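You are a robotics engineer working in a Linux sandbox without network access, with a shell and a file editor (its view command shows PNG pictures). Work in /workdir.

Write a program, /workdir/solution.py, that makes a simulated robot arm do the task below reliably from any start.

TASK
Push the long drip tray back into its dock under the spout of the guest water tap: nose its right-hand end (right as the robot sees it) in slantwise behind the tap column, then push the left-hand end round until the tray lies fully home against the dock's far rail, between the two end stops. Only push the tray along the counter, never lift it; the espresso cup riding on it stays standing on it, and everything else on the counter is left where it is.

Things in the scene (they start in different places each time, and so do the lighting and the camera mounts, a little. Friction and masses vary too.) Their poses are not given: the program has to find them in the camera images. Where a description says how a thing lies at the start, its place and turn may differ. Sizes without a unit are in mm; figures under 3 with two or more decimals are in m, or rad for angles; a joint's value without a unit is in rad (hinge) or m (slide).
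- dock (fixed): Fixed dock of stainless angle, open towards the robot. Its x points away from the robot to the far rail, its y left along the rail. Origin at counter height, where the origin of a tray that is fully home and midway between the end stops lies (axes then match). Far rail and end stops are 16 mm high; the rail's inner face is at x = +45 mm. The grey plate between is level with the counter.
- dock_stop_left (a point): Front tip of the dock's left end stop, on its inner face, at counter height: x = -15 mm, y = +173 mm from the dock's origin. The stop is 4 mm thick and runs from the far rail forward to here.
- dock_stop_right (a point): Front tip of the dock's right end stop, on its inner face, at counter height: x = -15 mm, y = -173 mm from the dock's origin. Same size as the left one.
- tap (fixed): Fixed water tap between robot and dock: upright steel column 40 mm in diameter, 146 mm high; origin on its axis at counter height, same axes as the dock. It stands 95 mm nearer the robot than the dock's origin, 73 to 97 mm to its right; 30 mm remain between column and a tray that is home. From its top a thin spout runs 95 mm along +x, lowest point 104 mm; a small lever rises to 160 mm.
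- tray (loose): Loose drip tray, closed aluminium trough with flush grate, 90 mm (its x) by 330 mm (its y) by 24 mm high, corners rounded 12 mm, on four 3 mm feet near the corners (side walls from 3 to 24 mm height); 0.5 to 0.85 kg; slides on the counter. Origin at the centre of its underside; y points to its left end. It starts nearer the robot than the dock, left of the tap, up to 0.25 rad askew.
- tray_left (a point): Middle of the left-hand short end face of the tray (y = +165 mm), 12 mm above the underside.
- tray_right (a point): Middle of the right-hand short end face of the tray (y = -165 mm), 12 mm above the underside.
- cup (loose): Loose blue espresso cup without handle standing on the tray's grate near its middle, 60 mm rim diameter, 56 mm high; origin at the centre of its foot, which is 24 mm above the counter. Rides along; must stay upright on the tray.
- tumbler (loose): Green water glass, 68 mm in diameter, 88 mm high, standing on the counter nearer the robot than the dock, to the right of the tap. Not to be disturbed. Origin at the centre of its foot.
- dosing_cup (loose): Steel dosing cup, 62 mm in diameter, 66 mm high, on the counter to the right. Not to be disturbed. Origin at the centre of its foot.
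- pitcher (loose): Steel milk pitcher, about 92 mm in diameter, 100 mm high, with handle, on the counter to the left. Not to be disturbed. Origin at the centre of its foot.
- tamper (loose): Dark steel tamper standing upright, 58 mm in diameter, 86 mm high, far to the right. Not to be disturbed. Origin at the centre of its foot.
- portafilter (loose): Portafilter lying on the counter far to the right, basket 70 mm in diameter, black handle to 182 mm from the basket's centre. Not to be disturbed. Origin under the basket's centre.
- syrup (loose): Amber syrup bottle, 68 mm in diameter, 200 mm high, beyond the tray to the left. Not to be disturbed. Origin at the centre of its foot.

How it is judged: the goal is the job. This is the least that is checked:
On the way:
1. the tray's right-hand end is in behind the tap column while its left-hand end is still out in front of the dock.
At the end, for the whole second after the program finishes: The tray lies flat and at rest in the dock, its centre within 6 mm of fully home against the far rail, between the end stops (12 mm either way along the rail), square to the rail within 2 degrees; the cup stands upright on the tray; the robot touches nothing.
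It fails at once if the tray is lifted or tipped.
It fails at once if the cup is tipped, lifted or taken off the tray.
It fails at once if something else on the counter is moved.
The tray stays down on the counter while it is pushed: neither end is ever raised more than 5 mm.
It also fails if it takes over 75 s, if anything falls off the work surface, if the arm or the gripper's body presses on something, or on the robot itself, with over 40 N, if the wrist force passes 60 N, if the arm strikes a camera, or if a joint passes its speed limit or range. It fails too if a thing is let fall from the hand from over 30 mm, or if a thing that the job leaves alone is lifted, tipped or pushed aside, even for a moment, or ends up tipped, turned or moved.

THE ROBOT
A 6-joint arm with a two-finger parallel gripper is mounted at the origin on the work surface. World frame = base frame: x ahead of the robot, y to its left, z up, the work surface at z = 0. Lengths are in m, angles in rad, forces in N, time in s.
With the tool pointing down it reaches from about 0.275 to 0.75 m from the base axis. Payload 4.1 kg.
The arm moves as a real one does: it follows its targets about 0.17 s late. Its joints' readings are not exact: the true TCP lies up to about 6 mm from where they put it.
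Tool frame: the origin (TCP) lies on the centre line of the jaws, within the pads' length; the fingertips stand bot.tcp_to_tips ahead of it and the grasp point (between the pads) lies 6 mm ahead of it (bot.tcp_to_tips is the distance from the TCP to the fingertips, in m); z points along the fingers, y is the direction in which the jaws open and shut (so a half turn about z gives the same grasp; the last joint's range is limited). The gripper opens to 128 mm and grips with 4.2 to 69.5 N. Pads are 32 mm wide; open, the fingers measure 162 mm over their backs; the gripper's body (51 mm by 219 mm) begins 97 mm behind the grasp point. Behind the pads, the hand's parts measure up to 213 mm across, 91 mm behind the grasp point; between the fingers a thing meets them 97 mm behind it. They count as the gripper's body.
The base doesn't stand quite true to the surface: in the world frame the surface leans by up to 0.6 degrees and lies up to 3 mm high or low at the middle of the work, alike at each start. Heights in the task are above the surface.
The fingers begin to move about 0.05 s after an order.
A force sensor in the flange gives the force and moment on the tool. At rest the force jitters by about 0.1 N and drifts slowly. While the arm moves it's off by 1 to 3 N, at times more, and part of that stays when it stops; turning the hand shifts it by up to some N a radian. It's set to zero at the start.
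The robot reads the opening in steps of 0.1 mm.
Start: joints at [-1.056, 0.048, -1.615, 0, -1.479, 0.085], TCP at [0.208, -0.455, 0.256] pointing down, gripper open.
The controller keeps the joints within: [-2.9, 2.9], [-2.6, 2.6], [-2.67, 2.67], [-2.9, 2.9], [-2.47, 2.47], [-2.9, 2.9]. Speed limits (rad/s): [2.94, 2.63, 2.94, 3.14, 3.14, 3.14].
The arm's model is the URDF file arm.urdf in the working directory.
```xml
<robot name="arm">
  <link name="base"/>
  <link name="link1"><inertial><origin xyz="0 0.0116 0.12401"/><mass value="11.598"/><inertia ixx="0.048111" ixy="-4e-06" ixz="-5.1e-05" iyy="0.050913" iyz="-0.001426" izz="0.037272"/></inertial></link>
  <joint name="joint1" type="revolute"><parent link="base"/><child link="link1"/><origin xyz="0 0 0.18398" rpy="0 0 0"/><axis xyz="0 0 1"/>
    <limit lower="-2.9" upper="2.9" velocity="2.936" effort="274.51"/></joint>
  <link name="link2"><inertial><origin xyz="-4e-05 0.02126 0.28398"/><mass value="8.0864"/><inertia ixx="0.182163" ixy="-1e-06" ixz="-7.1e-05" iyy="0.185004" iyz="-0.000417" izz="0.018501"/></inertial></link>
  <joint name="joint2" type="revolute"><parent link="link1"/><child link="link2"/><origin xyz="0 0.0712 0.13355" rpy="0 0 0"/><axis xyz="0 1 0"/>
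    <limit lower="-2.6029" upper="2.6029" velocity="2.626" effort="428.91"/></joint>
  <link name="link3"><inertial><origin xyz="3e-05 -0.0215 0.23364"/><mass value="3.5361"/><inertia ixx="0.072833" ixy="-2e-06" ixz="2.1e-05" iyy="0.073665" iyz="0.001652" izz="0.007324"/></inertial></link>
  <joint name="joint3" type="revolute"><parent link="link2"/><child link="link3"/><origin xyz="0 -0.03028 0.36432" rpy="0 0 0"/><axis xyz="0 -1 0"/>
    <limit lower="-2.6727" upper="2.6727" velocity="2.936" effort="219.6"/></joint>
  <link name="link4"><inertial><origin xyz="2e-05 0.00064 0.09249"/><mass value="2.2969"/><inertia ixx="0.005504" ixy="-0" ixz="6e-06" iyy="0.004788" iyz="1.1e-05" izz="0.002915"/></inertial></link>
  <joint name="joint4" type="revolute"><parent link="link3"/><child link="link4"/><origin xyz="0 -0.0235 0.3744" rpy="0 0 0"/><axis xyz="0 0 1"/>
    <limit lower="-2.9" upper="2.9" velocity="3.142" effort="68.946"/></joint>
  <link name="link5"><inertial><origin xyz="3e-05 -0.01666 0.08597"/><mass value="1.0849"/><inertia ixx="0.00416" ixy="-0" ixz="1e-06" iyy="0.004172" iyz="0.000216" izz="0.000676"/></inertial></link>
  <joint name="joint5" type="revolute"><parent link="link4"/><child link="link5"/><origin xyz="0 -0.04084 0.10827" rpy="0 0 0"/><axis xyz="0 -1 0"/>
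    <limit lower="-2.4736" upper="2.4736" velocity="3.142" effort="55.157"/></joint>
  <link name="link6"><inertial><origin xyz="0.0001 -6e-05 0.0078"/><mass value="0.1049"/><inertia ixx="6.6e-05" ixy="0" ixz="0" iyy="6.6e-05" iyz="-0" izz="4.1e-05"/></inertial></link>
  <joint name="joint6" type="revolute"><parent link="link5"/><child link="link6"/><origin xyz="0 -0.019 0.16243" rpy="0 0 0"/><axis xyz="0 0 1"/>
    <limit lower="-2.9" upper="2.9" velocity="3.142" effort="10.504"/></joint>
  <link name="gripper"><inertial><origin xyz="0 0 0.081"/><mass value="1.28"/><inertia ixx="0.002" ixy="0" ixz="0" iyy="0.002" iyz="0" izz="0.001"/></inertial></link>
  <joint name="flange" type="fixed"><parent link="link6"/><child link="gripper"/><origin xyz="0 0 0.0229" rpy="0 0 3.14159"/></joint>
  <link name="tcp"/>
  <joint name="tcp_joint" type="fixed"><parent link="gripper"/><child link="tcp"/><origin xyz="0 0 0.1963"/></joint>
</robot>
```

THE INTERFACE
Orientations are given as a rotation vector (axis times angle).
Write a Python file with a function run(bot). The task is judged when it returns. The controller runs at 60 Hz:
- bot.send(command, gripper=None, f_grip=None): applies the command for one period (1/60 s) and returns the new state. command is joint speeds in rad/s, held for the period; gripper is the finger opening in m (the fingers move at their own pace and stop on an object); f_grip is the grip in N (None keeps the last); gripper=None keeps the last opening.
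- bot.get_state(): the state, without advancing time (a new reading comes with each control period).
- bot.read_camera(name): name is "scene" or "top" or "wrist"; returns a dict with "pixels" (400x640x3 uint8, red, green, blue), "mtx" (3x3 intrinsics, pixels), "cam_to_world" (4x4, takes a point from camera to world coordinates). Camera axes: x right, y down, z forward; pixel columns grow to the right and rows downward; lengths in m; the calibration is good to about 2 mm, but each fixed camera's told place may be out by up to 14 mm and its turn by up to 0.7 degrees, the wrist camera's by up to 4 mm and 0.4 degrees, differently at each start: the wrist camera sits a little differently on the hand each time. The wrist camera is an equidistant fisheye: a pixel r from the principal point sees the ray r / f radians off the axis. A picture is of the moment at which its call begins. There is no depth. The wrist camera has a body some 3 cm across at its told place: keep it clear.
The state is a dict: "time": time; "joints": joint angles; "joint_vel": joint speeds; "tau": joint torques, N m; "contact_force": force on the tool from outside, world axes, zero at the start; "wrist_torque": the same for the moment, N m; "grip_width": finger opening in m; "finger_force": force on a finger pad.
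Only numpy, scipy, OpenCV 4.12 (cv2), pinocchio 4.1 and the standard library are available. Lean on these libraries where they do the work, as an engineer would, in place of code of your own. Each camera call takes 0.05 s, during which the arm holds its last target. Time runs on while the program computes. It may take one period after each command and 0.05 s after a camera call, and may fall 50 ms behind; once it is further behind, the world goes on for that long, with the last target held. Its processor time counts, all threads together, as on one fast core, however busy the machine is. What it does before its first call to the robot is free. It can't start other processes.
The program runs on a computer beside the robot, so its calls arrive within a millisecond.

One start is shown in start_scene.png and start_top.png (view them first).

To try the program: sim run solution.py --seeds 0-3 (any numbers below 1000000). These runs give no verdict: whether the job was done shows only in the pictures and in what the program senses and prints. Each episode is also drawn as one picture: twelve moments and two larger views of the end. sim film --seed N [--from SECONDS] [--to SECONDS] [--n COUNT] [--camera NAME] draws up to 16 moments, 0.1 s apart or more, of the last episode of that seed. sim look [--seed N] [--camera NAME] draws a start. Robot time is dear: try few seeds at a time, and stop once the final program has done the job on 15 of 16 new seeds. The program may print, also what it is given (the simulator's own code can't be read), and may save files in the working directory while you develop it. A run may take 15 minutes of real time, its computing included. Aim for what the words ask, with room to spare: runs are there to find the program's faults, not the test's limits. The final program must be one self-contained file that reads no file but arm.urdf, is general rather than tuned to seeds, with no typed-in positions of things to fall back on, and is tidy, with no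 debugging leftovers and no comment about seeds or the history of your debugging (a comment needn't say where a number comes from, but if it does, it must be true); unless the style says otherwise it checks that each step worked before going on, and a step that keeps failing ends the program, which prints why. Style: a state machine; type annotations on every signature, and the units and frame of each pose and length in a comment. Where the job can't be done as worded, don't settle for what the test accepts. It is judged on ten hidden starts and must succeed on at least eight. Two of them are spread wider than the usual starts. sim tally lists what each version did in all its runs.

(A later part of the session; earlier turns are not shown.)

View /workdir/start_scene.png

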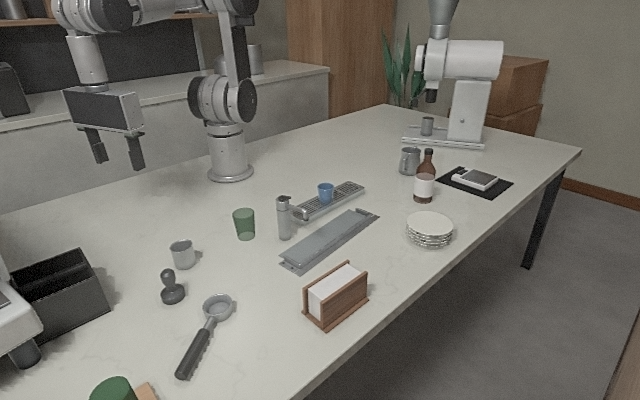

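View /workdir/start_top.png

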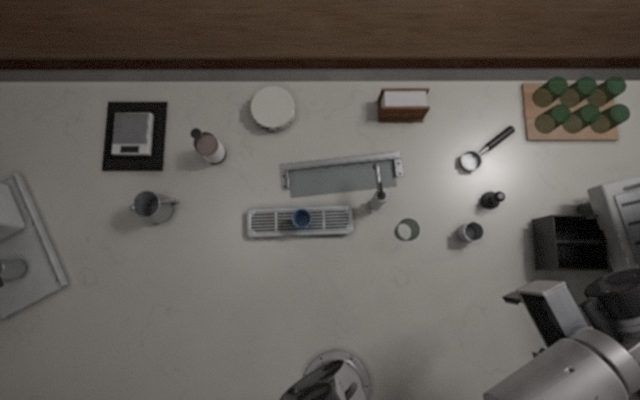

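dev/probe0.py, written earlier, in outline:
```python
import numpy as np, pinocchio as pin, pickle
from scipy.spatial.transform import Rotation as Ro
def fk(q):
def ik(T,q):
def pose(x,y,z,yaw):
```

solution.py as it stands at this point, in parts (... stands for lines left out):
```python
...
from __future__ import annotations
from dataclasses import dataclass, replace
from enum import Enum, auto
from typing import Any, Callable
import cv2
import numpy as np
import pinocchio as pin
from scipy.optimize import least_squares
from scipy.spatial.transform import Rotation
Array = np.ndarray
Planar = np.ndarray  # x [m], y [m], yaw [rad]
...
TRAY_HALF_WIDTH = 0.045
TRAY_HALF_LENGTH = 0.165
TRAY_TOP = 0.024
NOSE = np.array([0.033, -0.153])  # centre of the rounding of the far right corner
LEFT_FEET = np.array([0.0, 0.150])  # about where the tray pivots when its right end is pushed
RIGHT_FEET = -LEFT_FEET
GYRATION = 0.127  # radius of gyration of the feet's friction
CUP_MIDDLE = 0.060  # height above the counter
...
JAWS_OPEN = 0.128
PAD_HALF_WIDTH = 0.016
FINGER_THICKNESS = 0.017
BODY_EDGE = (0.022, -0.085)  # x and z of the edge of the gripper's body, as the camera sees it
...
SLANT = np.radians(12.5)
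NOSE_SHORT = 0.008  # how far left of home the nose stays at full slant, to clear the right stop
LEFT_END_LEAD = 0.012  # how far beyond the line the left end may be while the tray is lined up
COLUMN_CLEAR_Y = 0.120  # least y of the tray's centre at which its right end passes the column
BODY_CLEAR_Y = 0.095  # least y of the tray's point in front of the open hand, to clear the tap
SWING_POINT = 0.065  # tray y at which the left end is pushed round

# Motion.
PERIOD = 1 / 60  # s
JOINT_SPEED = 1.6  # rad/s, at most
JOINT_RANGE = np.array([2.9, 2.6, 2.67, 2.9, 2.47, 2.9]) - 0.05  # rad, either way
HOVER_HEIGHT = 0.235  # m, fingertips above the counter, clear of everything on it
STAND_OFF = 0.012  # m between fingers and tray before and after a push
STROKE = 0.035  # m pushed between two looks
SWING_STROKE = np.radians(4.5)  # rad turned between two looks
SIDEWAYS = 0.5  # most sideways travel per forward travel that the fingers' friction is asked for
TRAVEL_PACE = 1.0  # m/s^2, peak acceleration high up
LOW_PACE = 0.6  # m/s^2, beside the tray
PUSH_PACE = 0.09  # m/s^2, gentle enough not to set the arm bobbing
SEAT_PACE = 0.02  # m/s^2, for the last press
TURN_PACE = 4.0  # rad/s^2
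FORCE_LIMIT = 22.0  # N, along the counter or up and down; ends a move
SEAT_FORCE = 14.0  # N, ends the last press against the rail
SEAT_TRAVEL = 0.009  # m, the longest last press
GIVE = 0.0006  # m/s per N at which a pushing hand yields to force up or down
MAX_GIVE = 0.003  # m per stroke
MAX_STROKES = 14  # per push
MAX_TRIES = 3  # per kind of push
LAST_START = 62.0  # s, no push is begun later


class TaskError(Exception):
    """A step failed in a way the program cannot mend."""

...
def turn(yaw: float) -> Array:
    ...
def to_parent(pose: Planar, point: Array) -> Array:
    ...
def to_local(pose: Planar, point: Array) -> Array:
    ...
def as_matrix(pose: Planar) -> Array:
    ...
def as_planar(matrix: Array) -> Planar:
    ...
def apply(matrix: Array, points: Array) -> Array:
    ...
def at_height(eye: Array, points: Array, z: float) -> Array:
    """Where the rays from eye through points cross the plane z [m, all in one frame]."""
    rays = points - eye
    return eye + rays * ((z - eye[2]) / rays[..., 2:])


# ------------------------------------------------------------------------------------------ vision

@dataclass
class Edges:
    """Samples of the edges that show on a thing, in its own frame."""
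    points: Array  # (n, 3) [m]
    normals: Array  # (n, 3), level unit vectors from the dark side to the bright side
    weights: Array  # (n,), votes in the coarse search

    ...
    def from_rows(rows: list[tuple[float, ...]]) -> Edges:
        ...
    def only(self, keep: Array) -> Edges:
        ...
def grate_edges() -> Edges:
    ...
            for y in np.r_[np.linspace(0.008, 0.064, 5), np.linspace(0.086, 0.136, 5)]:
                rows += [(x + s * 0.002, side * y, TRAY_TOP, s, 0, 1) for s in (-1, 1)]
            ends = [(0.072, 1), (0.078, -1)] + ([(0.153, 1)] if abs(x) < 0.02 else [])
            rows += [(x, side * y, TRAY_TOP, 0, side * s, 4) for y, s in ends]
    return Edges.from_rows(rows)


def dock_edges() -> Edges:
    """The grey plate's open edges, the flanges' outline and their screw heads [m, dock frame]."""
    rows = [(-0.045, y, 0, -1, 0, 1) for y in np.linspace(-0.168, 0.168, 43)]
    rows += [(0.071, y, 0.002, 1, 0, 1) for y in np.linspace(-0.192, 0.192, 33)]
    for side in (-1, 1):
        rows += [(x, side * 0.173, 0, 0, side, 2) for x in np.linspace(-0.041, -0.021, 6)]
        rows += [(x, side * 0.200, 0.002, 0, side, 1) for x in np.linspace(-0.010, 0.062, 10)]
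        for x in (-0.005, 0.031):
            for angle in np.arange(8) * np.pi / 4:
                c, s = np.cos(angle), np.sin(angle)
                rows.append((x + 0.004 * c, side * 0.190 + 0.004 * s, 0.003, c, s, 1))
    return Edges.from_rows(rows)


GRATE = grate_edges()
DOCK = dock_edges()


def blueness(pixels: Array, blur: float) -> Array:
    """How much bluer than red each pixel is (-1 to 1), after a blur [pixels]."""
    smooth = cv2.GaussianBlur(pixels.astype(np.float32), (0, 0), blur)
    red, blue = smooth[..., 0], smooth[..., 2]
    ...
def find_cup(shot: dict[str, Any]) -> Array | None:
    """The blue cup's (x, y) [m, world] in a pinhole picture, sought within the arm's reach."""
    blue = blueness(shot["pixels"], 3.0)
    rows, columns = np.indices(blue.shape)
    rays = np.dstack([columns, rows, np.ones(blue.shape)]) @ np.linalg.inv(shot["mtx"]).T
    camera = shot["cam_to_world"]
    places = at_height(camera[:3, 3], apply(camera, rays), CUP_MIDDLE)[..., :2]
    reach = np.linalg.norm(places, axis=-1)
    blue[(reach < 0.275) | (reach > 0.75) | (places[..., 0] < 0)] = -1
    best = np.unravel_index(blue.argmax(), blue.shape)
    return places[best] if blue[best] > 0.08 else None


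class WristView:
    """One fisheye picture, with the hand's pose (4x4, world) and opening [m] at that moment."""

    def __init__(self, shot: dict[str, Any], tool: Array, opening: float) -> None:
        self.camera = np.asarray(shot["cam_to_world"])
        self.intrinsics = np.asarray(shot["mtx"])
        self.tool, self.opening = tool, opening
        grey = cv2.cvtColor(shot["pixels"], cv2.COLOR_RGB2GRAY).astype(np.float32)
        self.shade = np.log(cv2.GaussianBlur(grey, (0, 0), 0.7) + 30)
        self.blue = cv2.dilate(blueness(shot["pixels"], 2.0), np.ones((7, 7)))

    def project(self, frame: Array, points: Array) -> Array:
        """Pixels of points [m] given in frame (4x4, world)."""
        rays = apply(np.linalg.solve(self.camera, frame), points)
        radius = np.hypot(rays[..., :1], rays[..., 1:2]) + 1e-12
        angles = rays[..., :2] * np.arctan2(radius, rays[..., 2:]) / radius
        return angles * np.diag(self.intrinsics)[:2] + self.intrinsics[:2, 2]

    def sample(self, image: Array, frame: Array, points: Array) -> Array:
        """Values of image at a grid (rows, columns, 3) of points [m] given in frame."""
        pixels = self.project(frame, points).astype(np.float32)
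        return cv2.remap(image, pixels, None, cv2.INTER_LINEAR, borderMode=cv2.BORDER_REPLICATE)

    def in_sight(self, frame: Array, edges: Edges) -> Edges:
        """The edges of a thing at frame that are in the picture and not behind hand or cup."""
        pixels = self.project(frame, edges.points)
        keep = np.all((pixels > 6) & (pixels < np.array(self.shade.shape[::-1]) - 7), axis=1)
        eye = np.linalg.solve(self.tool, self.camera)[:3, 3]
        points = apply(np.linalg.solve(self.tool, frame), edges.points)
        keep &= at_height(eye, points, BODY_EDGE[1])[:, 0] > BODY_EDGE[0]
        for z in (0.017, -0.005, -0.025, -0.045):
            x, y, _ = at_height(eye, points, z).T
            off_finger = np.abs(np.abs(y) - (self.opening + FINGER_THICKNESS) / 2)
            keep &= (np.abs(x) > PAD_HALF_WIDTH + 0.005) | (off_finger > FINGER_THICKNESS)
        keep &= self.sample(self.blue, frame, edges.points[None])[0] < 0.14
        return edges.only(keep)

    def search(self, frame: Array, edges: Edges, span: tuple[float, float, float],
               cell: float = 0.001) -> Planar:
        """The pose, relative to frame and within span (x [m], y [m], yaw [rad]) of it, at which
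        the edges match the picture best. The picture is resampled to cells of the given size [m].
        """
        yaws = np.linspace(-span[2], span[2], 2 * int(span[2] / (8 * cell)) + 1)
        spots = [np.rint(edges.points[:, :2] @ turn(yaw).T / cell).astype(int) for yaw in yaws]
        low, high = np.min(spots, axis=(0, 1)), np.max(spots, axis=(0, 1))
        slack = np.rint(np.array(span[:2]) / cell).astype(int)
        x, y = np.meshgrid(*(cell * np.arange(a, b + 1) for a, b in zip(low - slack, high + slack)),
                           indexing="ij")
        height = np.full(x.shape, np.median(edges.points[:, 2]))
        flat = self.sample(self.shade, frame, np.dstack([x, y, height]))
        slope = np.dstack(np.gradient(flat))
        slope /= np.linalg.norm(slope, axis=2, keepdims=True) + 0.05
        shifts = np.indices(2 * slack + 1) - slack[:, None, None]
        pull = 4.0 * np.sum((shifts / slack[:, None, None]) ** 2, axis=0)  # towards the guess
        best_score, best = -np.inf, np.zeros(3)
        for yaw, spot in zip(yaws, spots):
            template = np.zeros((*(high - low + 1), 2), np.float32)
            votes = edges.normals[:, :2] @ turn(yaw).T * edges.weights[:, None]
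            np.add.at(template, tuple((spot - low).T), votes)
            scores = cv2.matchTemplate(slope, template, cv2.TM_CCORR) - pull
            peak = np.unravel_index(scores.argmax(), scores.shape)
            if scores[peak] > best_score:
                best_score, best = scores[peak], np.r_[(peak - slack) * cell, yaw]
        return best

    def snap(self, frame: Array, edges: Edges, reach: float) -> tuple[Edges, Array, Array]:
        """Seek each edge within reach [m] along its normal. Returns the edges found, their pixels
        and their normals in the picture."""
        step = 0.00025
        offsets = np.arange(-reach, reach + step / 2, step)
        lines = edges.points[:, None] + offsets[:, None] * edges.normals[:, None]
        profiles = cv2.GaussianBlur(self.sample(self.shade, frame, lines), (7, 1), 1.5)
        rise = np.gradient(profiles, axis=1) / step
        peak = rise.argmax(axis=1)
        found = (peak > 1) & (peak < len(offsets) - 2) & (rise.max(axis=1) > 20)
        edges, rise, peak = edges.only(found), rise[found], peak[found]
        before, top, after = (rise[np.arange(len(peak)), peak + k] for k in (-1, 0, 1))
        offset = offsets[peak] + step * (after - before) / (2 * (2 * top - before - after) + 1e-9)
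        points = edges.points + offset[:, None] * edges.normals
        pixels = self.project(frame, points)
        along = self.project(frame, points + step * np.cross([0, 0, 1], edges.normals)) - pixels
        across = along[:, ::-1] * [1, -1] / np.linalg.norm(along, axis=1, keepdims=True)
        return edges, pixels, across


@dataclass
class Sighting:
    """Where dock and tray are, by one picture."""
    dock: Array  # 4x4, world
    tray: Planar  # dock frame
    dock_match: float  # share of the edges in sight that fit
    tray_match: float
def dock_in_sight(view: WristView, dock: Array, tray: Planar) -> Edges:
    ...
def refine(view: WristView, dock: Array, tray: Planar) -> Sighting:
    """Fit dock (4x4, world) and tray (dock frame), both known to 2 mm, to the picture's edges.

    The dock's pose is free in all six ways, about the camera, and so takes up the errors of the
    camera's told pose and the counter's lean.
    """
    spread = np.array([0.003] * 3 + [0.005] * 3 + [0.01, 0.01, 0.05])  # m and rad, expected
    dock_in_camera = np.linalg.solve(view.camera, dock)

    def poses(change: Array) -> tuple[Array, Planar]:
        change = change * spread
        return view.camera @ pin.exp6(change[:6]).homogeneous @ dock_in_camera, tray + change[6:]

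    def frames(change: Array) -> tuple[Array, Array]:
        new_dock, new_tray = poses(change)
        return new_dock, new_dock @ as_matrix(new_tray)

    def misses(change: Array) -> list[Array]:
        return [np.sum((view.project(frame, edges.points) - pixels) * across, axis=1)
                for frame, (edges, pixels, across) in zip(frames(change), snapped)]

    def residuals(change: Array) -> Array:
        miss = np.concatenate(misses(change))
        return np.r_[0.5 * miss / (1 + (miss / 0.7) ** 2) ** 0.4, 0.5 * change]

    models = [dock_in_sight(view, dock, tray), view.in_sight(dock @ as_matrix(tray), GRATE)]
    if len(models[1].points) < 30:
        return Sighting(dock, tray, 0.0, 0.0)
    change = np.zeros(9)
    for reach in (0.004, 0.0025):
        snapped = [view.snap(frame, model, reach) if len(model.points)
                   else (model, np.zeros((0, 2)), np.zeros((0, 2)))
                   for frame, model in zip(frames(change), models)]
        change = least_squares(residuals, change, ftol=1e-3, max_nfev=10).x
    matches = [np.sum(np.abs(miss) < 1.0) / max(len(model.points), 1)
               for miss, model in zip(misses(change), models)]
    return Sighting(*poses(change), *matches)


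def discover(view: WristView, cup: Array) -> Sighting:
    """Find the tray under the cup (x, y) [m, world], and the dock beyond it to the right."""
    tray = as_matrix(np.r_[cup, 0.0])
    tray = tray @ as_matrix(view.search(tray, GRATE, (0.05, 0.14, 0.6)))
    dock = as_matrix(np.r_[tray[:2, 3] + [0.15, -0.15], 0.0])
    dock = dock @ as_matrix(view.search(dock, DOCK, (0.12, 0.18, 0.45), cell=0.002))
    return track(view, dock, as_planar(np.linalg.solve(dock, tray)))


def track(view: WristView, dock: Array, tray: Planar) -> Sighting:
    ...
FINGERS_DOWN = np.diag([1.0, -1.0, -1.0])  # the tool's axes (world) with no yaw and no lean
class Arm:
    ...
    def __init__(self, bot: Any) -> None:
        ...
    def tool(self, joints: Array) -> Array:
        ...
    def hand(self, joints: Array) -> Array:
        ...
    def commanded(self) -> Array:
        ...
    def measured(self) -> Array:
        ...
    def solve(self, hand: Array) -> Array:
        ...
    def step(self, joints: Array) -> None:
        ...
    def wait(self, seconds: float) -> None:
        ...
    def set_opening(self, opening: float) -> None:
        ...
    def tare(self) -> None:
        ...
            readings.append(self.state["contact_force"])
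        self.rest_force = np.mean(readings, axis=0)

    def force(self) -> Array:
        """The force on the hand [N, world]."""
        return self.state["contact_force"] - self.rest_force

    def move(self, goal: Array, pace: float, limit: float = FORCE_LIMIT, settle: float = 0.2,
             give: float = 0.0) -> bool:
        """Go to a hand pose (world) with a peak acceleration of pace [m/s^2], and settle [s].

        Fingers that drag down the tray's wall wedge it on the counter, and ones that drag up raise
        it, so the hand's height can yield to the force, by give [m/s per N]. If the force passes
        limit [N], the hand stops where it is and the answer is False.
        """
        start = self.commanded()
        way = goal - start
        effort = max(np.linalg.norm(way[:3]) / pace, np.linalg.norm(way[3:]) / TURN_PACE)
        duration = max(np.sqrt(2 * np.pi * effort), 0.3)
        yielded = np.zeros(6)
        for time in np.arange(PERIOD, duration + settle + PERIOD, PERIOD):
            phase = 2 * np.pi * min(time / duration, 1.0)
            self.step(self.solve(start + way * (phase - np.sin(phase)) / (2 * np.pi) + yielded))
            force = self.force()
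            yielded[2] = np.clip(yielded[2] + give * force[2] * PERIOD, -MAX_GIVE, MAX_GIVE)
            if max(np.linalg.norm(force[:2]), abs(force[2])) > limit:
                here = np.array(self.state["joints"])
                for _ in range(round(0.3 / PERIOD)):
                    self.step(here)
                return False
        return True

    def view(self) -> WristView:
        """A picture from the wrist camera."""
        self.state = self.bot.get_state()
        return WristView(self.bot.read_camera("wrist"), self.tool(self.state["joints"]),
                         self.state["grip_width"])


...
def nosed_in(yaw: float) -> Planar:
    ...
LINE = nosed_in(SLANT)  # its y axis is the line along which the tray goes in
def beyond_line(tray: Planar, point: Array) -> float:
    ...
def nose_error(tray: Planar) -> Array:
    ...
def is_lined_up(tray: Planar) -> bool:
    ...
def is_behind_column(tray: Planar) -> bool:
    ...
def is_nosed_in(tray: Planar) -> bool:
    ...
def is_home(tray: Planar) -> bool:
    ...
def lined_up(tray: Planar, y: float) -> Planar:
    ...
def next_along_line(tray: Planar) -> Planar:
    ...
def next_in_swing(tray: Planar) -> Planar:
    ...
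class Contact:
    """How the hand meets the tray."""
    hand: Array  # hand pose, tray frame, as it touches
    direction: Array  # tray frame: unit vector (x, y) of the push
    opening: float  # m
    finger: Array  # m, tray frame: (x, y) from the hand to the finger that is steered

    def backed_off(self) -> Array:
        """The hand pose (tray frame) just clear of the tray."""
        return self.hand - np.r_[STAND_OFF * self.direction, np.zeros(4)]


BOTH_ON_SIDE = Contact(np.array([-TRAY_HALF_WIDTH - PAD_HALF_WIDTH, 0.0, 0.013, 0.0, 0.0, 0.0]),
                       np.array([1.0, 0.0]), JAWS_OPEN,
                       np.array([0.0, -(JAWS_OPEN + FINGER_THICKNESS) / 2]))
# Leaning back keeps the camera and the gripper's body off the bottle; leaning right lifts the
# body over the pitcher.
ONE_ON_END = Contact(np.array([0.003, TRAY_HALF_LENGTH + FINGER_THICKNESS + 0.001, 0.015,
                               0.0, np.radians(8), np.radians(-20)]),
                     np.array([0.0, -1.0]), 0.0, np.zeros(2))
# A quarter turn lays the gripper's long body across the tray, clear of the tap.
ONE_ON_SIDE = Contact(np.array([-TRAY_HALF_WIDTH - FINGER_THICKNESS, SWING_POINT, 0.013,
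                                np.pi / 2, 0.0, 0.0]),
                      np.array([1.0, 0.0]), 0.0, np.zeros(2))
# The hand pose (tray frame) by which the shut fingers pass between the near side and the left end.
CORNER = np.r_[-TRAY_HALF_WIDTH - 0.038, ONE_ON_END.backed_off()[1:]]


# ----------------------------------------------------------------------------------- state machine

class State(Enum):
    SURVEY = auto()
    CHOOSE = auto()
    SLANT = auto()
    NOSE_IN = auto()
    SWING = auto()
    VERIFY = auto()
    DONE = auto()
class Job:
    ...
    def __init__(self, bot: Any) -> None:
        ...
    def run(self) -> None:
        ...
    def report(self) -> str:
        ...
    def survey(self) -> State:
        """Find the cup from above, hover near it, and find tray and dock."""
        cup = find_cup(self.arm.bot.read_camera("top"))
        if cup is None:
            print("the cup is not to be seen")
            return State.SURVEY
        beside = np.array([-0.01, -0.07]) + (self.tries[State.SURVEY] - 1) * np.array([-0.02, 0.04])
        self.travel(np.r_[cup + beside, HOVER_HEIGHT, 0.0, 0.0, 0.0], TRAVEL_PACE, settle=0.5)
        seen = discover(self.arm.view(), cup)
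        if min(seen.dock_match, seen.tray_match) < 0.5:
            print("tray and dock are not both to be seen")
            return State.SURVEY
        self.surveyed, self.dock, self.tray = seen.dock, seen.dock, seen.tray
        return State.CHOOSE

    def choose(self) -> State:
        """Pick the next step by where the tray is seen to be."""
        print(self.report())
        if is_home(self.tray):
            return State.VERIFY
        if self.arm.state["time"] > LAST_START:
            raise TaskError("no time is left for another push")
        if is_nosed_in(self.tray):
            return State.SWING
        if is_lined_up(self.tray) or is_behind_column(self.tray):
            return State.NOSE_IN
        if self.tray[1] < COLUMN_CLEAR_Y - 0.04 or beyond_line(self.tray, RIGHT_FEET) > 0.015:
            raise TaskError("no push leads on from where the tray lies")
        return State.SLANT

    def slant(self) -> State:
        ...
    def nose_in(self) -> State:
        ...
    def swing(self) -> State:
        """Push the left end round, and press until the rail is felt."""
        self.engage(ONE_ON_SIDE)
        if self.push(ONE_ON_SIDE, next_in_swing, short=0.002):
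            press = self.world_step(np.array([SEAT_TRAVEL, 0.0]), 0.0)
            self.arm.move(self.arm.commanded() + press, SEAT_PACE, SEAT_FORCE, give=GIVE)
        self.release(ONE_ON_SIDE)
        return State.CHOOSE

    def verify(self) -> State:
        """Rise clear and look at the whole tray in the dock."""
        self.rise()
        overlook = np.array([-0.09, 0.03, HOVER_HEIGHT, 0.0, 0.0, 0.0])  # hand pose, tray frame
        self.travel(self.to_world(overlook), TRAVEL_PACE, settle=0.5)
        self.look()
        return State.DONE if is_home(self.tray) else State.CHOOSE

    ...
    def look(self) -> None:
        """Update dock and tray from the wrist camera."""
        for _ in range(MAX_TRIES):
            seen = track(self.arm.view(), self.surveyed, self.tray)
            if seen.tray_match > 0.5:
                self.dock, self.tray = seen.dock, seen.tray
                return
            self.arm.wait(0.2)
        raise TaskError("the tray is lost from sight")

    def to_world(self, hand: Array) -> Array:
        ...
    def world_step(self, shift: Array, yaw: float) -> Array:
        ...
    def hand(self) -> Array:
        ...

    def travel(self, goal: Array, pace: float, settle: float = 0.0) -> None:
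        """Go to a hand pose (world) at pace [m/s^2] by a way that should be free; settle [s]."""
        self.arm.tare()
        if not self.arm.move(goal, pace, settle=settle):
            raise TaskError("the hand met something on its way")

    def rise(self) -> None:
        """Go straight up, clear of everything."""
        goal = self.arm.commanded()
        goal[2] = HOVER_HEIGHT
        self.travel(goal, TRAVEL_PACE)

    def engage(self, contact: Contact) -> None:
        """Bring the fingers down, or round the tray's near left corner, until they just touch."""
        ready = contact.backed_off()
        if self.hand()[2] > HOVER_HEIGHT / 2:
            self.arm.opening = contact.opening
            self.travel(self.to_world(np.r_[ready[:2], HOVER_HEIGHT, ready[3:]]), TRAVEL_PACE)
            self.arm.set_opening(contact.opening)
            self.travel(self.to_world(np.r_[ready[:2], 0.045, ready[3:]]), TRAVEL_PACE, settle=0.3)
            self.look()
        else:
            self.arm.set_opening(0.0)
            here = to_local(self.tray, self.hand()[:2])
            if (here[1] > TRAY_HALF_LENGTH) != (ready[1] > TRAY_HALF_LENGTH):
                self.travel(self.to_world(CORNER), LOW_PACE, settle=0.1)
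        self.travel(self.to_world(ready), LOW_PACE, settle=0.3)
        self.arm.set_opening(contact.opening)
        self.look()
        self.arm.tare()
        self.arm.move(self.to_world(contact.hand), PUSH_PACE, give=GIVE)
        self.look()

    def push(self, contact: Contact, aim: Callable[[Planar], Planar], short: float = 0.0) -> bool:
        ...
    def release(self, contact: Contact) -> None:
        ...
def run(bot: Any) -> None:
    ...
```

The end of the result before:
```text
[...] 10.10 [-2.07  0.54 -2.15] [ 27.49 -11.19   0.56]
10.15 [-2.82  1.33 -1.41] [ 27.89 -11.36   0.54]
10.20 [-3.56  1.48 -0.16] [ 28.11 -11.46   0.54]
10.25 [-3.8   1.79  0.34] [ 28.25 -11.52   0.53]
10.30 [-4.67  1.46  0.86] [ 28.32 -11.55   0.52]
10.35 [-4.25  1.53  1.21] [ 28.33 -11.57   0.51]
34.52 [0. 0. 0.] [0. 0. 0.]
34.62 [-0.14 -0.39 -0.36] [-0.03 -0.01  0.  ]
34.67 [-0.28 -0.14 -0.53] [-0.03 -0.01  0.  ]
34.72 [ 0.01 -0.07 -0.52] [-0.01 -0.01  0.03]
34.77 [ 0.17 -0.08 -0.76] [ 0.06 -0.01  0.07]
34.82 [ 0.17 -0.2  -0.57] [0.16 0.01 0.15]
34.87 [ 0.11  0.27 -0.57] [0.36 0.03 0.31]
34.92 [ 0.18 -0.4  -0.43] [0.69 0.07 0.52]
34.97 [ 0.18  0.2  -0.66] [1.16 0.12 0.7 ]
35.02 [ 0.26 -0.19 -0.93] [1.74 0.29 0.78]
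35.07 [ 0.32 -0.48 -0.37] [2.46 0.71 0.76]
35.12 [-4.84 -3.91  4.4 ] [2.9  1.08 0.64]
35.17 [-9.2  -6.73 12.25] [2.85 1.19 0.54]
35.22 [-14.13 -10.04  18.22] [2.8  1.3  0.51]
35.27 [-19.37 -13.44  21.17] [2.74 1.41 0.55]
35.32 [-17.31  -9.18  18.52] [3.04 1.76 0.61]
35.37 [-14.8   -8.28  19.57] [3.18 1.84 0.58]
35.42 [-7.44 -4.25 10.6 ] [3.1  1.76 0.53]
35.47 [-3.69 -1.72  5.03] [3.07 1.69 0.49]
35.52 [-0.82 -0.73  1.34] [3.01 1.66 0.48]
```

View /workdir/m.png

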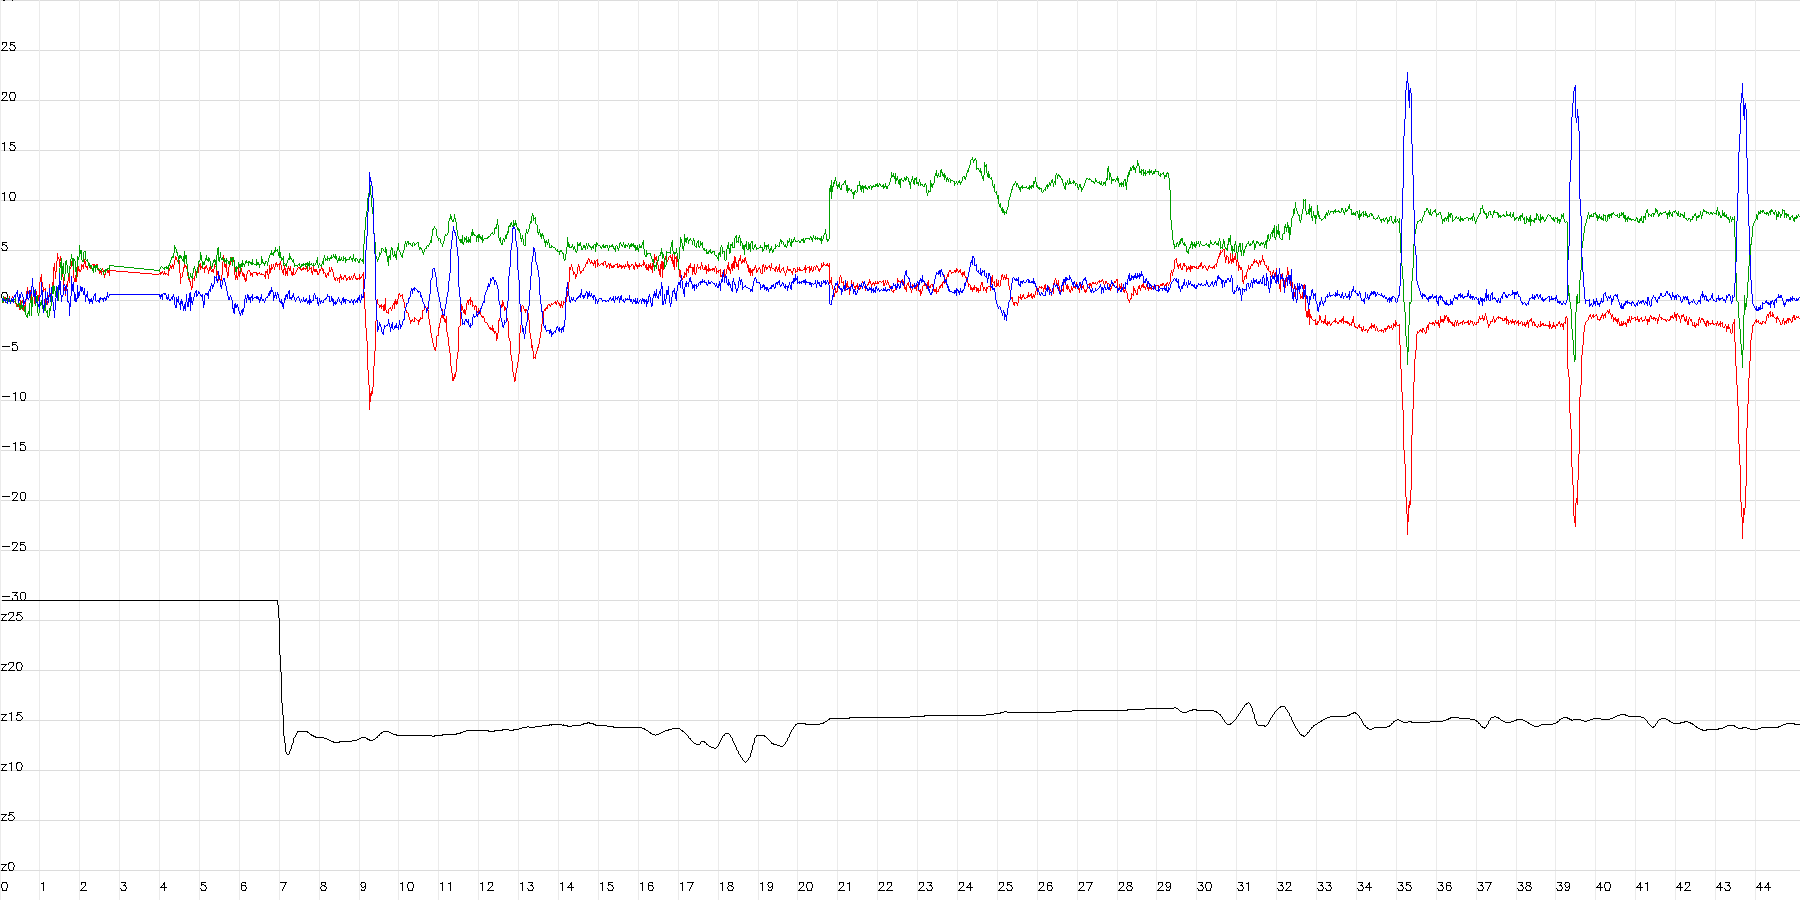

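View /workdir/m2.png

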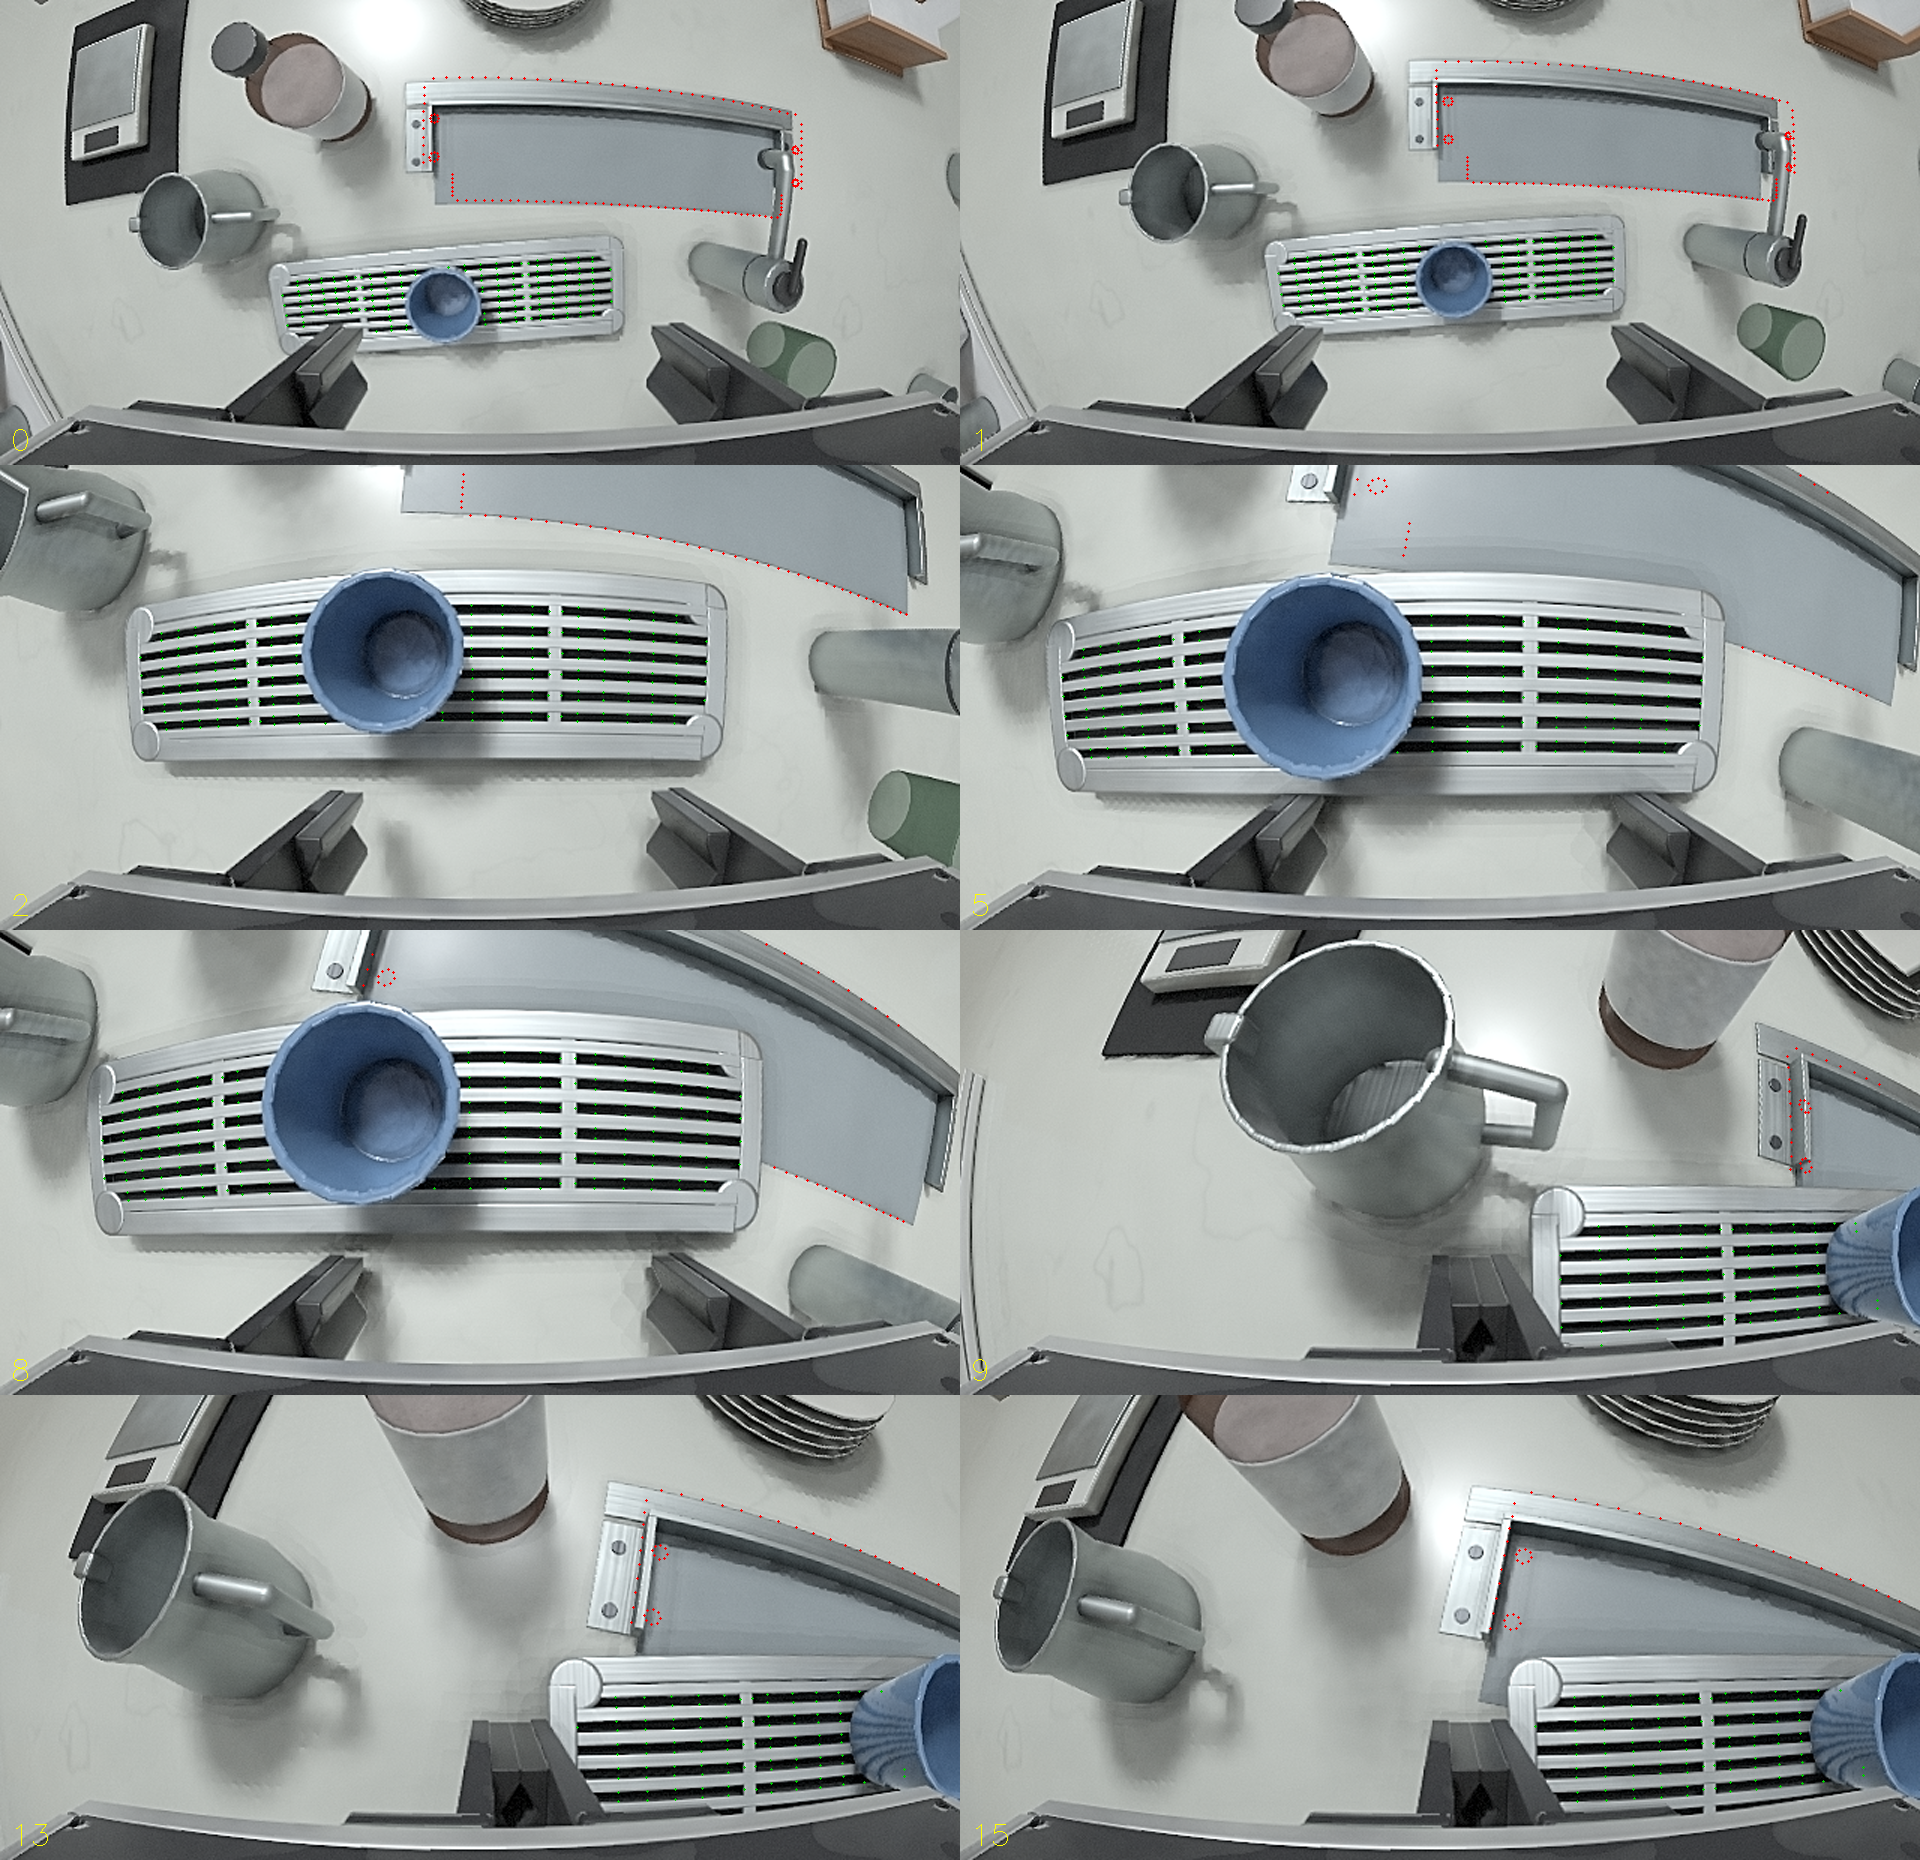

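```bash
cd /workdir; cat > dev/ed.py <<'E'
s=open('solution.py').read()
def R(a,b,n=1):
    global s
    assert s.count(a)==n,(a,s.count(a))
    s=s.replace(a,b)
def between(a,b,new):
    global s
    i=s.index(a);j=s.index(b,i);s=s[:i]+new+s[j:]
def save(): open('solution.py','w').write(s)
E
python3 - <<'E'
exec(open('dev/ed.py').read())
R("votes in the coarse search\n","votes in the coarse search; below zero where no edge may show\n")
between("def dock_edges","GRATE = ",'''def dock_edges() -> Edges:
    """The grey plate's open edges, the flanges' outline and their screw heads [m, dock frame].
    The shiny flanges can be as bright as the counter, and so have little say in the search."""
    rows = [(-0.045, y, 0, -1, 0, 1) for y in np.linspace(-0.168, 0.168, 43)]
    rows += [(0.071, y, 0.002, 1, 0, 0.5) for y in np.linspace(-0.192, 0.192, 33)]
    for side in (-1, 1):
        rows += [(-0.045, side * y, 0, -1, 0, -2) for y in np.linspace(0.179, 0.203, 7)]
        rows += [(x, side * 0.173, 0, 0, side, 3) for x in np.linspace(-0.042, -0.021, 8)]
        rows += [(x, side * 0.200, 0.002, 0, side, 0.3) for x in np.linspace(-0.010, 0.062, 10)]
        for x in (-0.005, 0.031):
            for angle in np.arange(12) * np.pi / 6:
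                c, s = np.cos(angle), np.sin(angle)
                rows.append((x + 0.004 * c, side * 0.190 + 0.004 * s, 0.003, c, s, 1.5))
    return Edges.from_rows(rows)


''')
R("    dock_match: float  # share of the edges in sight that fit\n","    dock_match: float  # weighted share of the edges in sight that fit\n")
R('''    if len(models[1].points) < 30:
''','''    models = [model.only(model.weights > 0) for model in models]
    if len(models[1].points) < 30:
''')
R('''    matches = [np.sum(np.abs(miss) < 1.0) / max(len(model.points), 1)
               for miss, model in zip(misses(change), models)]
''','''    matches = [found[0].weights[np.abs(miss) < 1.0].sum() / max(model.weights.sum(), 1.0)
               for miss, found, model in zip(misses(change), snapped, models)]
''')
between("def discover","def track",'''def find_tray(view: WristView, cup: Array) -> Array:
    """The tray (4x4, world) under the cup (x, y) [m, world]."""
    guess = as_matrix(np.r_[cup, 0.0])
    return guess @ as_matrix(view.search(guess, GRATE, (0.04, 0.15, 0.6)))


def find_dock(view: WristView, tray: Array) -> Sighting:
    """Find the dock, beyond and to the right of the tray (4x4, world)."""
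    dock = as_matrix(np.r_[tray[:2, 3] + [0.15, -0.15], 0.0])
    dock = dock @ as_matrix(view.search(dock, DOCK, (0.12, 0.18, 0.45), cell=0.002))
    dock = dock @ as_matrix(view.search(dock, DOCK, (0.008, 0.05, 0.025)))
    return track(view, dock, as_planar(np.linalg.solve(dock, tray)))


''')
R("SEAT_PACE = 0.02  # m/s^2, for the last press","TOUCH_PACE = 0.025  # m/s^2, to meet the tray and for the last press")
R("press, SEAT_PACE,","press, TOUCH_PACE,")
between("FORCE_LIMIT =","SEAT_TRAVEL",'''FORCE_LIMIT = 30.0  # N in all, ends a move
BLOCKED_FORCE = 18.0  # N along the counter, over and above what wedging explains; ends a move
SEAT_FORCE = 12.0  # N, likewise; ends the last press against the rail
''')
R("GIVE = 0.0006","GIVE = 0.0008")
R("MAX_GIVE = 0.003  # m per stroke\n","MAX_GIVE = 0.003  # m per stroke\nWEDGE_FORCES = (3.0, 9.0)  # N, up on the hand: a push begins to slow, and all but stops\n")
R("STROKE = 0.035","FIRST_TOUCH = 0.003  # m that the fingers go past the place where they should meet the tray\nSTROKE = 0.035")
between("    def move(self","    def view(self)",'''    def move(self, goal: Array, pace: float, limit: float = BLOCKED_FORCE, settle: float = 0.2,
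             pushing: bool = False) -> bool:
        """Go to a hand pose (world) with a peak acceleration of pace [m/s^2], and settle [s]. If
        the way is blocked with over limit [N], stop where the hand is and return False.

        Fingers that drag down the tray's wall wedge it on the counter, and ones that drag up would
        raise it. So a pushing hand's height yields to the force, and it slows while it is wedging.
        """
        start = self.commanded()
        way = goal - start
        effort = max(np.linalg.norm(way[:3]) / pace, np.linalg.norm(way[3:]) / TURN_PACE)
        duration = max(np.sqrt(2 * np.pi * effort), 0.3)
        time, rate, yielded = 0.0, 1.0, np.zeros(6)
        while time < duration + settle:
            time += rate * PERIOD
            phase = 2 * np.pi * min(time / duration, 1.0)
            self.step(self.solve(start + way * (phase - np.sin(phase)) / (2 * np.pi) + yielded))
            force = self.force()
            if pushing:
                yielded[2] = np.clip(yielded[2] + GIVE * force[2] * PERIOD, -MAX_GIVE, MAX_GIVE)
                rate = min(np.interp(force[2], WEDGE_FORCES, (1.0, 0.2)), rate + 2 * PERIOD)
            blocked = np.linalg.norm(force[:2]) - max(force[2], 0.0) > limit
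            if blocked or np.linalg.norm(force) > max(FORCE_LIMIT, limit):
                here = np.array(self.state["joints"])
                for _ in range(round(0.3 / PERIOD)):
                    self.step(here)
                return False
        return True

''')
R("give=GIVE","pushing=True",3)
between("    def backed_off","BOTH_ON_SIDE =",'''    def advanced(self, distance: float) -> Array:
        """The hand pose (tray frame) a distance [m] further in the direction of the push."""
        return self.hand + np.r_[distance * self.direction, np.zeros(4)]


''')
R("ONE_ON_END.backed_off()","ONE_ON_END.advanced(-STAND_OFF)")
R("contact.backed_off()","contact.advanced(-STAND_OFF)")
R("self.arm.move(self.to_world(contact.hand), PUSH_PACE, pushing=True)","self.arm.move(self.to_world(contact.advanced(FIRST_TOUCH)), TOUCH_PACE, pushing=True)")
between("        beside = np.array([-0.01","    def choose",'''        aside = (self.tries[State.SURVEY] - 1) * np.array([-0.025, -0.035])  # m, for a new angle
        tray = find_tray(self.hover(cup + [-0.04, 0.0] + aside), cup)
        seen = find_dock(self.hover(tray[:2, 3] + [0.03, -0.12] + aside), tray)
        if min(seen.dock_match, seen.tray_match) < SURE_MATCH:
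            print("tray and dock are not both to be seen")
            return State.SURVEY
        self.surveyed, self.dock, self.tray = seen.dock, seen.dock, seen.tray
        return State.CHOOSE

''')
R('"""Find the cup from above, hover near it, and find tray and dock."""','"""Find the cup with the top camera; then, hovering, the tray under it, and the dock."""')
R('''        overlook = np.array([-0.09, 0.03, HOVER_HEIGHT, 0.0, 0.0, 0.0])  # hand pose, tray frame
        self.travel(self.to_world(overlook), TRAVEL_PACE, settle=0.5)
        self.look()
''','''        self.hover(apply(self.dock, np.array([-0.09, 0.03, 0.0]))[:2])
        self.look()
''')
R('''        tray = find_tray(self.hover(cup + [-0.04, 0.0] + aside), cup)
        seen = find_dock(self.hover(tray[:2, 3] + [0.03, -0.12] + aside), tray)
''','''        self.hover(cup + [-0.04, 0.0] + aside)
        tray = find_tray(self.arm.view(), cup)
        self.hover(tray[:2, 3] + [0.03, -0.12] + aside)
        seen = find_dock(self.arm.view(), tray)
''')
R('''    def rise(self)''','''    def hover(self, place: Array) -> None:
        """Hold the hand still, high over a place (x, y) [m, world], its camera to the far side."""
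        self.travel(np.r_[place, HOVER_HEIGHT, 0.0, 0.0, 0.0], TRAVEL_PACE, settle=0.4)

    def rise(self)''')
R('''            if seen.tray_match > 0.5:
                self.dock, self.tray = seen.dock, seen.tray
                return
''','''            if seen.tray_match > FAIR_MATCH:
                if seen.dock_match > FAIR_MATCH:
                    self.dock = seen.dock
                self.tray = as_planar(np.linalg.solve(self.dock, seen.dock @ as_matrix(seen.tray)))
                return
''')
R('''        """Update dock and tray from the wrist camera."""''','''        """Update the tray from the wrist camera, and the dock if enough of it shows."""''')
R("# Motion.\n","# Vision: shares of a thing's edges that must fit the picture.\nSURE_MATCH = 0.65  # to accept it when first found\nFAIR_MATCH = 0.5  # to keep track of it\n\n# Motion.\n")
save()
E
cat > dev/off2.py <<'E'
import sys,glob,time,pickle;sys.path[:0]=['.','dev']
from solution import *
import probe0
np.set_printoptions(precision=4,suppress=True,linewidth=200)
V=[]
for f in sorted(glob.glob('dev/s_*')):
    o=pickle.load(open(f,'rb'));V.append((f,WristView(o[0],probe0.fk(o[0]['q']),.128),find_cup(o['top'])))
for f in sorted(glob.glob('dev/l_*')):
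    for l in pickle.load(open(f,'rb'))['looks'][:2]:
        if l['tool'][2,3]>.2:V.append((f,WristView(l['c'],l['tool'],l['op']),(l['dock']@as_matrix(l['tray']))[:2,3]))
for f,v,cup in V:
    s=find_dock(v,find_tray(v,cup));print(f,s.tray,as_planar(s.dock),'%.2f %.2f'%(s.dock_match,s.tray_match))
    bad=refine(v,s.dock@as_matrix(np.r_[0,-.022,0]),s.tray+[0,.022,0]);print('     shifted match %.2f'%bad.dock_match)
    if '86782' in f: D=s.dock
L=pickle.load(open('dev/l_86782.pkl','rb'))['looks']
for l in L[2:17]:
    v=WristView(l['c'],l['tool'],l['op']);s=track(v,D,as_planar(np.linalg.solve(D,l['dock']@as_matrix(l['tray']))));print(s.tray,(s.dock-D)[:3,3]*1e3,'%.2f %.2f'%(s.dock_match,s.tray_match))
E
python3 dev/off2.py; sim tally
```

```text
dev/s_501166.pkl [-0.1374  0.1474  0.1101] [ 0.6267  0.0788 -0.0595] 0.97 0.95
     shifted match 0.38
dev/s_504827.pkl [-0.1354  0.1745  0.2106] [ 0.6243 -0.1388 -0.1071] 0.77 0.96
     shifted match 0.45
dev/s_535226.pkl [-0.1303  0.1645  0.1513] [0.6894 0.0847 0.1179] 0.98 0.89
     shifted match 0.57
dev/s_540140.pkl [-0.1348  0.1699  0.0039] [ 0.6722 -0.0612  0.0215] 0.91 0.97
     shifted match 0.35
dev/s_582780.pkl [-0.1375  0.1559  0.074 ] [ 0.6819 -0.1377 -0.1114] 0.86 0.95
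     shifted match 0.37
dev/l_12437.pkl [-0.1319  0.1758 -0.0723] [ 0.6707 -0.0124  0.0982] 0.79 0.95
     shifted match 0.69
dev/l_17211.pkl [-0.1324  0.1687 -0.1309] [ 0.6926 -0.0172 -0.0321] 0.96 0.98
     shifted match 0.31
dev/l_86782.pkl [-0.1271  0.166   0.0705] [0.6746 0.1031 0.0071] 0.76 0.93
     shifted match 0.44
dev/l_86782.pkl [-0.1271  0.1665  0.0705] [0.6751 0.1032 0.0077] 0.88 0.97
     shifted match 0.55
[-0.1277  0.165   0.0732] [-0.5255  3.1697 -0.0648] 1.00 0.88
[-0.1278  0.1643  0.0717] [-0.2127  3.7318 -1.065 ] 1.00 0.92
[-0.1272  0.1643  0.076 ] [-0.2896  3.5125 -1.0173] 1.00 0.92
[-0.0984  0.1534  0.1548] [-0.4708  3.0373 -0.7704] 0.89 0.91
[-0.0731  0.1471  0.2266] [-0.6427  1.5669  0.3546] 0.97 0.96
[-0.0722  0.1473  0.2276] [-0.5934  1.5971  0.3566] 0.98 0.97
[-0.0716  0.1475  0.2271] [-0.6676  1.8024  0.5005] 0.98 0.89
[-0.0717  0.1479  0.2241] [1.731  1.8355 1.1317] 0.84 0.88
[-0.071   0.1459  0.2227] [1.8148 2.0304 1.3494] 0.79 0.89
[-0.0659  0.1117  0.2411] [1.4457 2.0927 1.5534] 0.80 0.94
[-0.0552  0.0779  0.2202] [1.2618 1.4513 1.3143] 0.78 0.89
[-0.0466  0.0441  0.2222] [0.8473 1.3137 1.1565] 0.82 0.90
[-0.0375  0.0103  0.2211] [0.4508 1.2909 0.9446] 0.87 0.91
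[-0.034  -0.0076  0.2236] [-0.0308  1.2276  1.346 ] 0.67 0.85
[-0.0346 -0.008   0.2262] [0.3907 1.8385 1.0384] 0.70 0.88
version 1, dev/probe0.py: 1 runs, on seeds 6; peak wrist force 2 N, highest fall 0 mm, largest shift of a thing to be left alone 0 mm
version 2, dev/probe1.py: 5 runs, on seeds 1-5; peak wrist force 2 N, highest fall 0 mm, largest shift of a thing to be left alone 0 mm
version 3, dev/logged.py: 1 runs, on seeds 6; peak wrist force 19 N, highest fall 0 mm, largest shift of a thing to be left alone 0 mm
version 4, dev/logged.py: 2 runs, on seeds 105,129; peak wrist force 31 N, highest fall 0 mm, largest shift of a thing to be left alone 0 mm
The program as it stands hasn't run.
```

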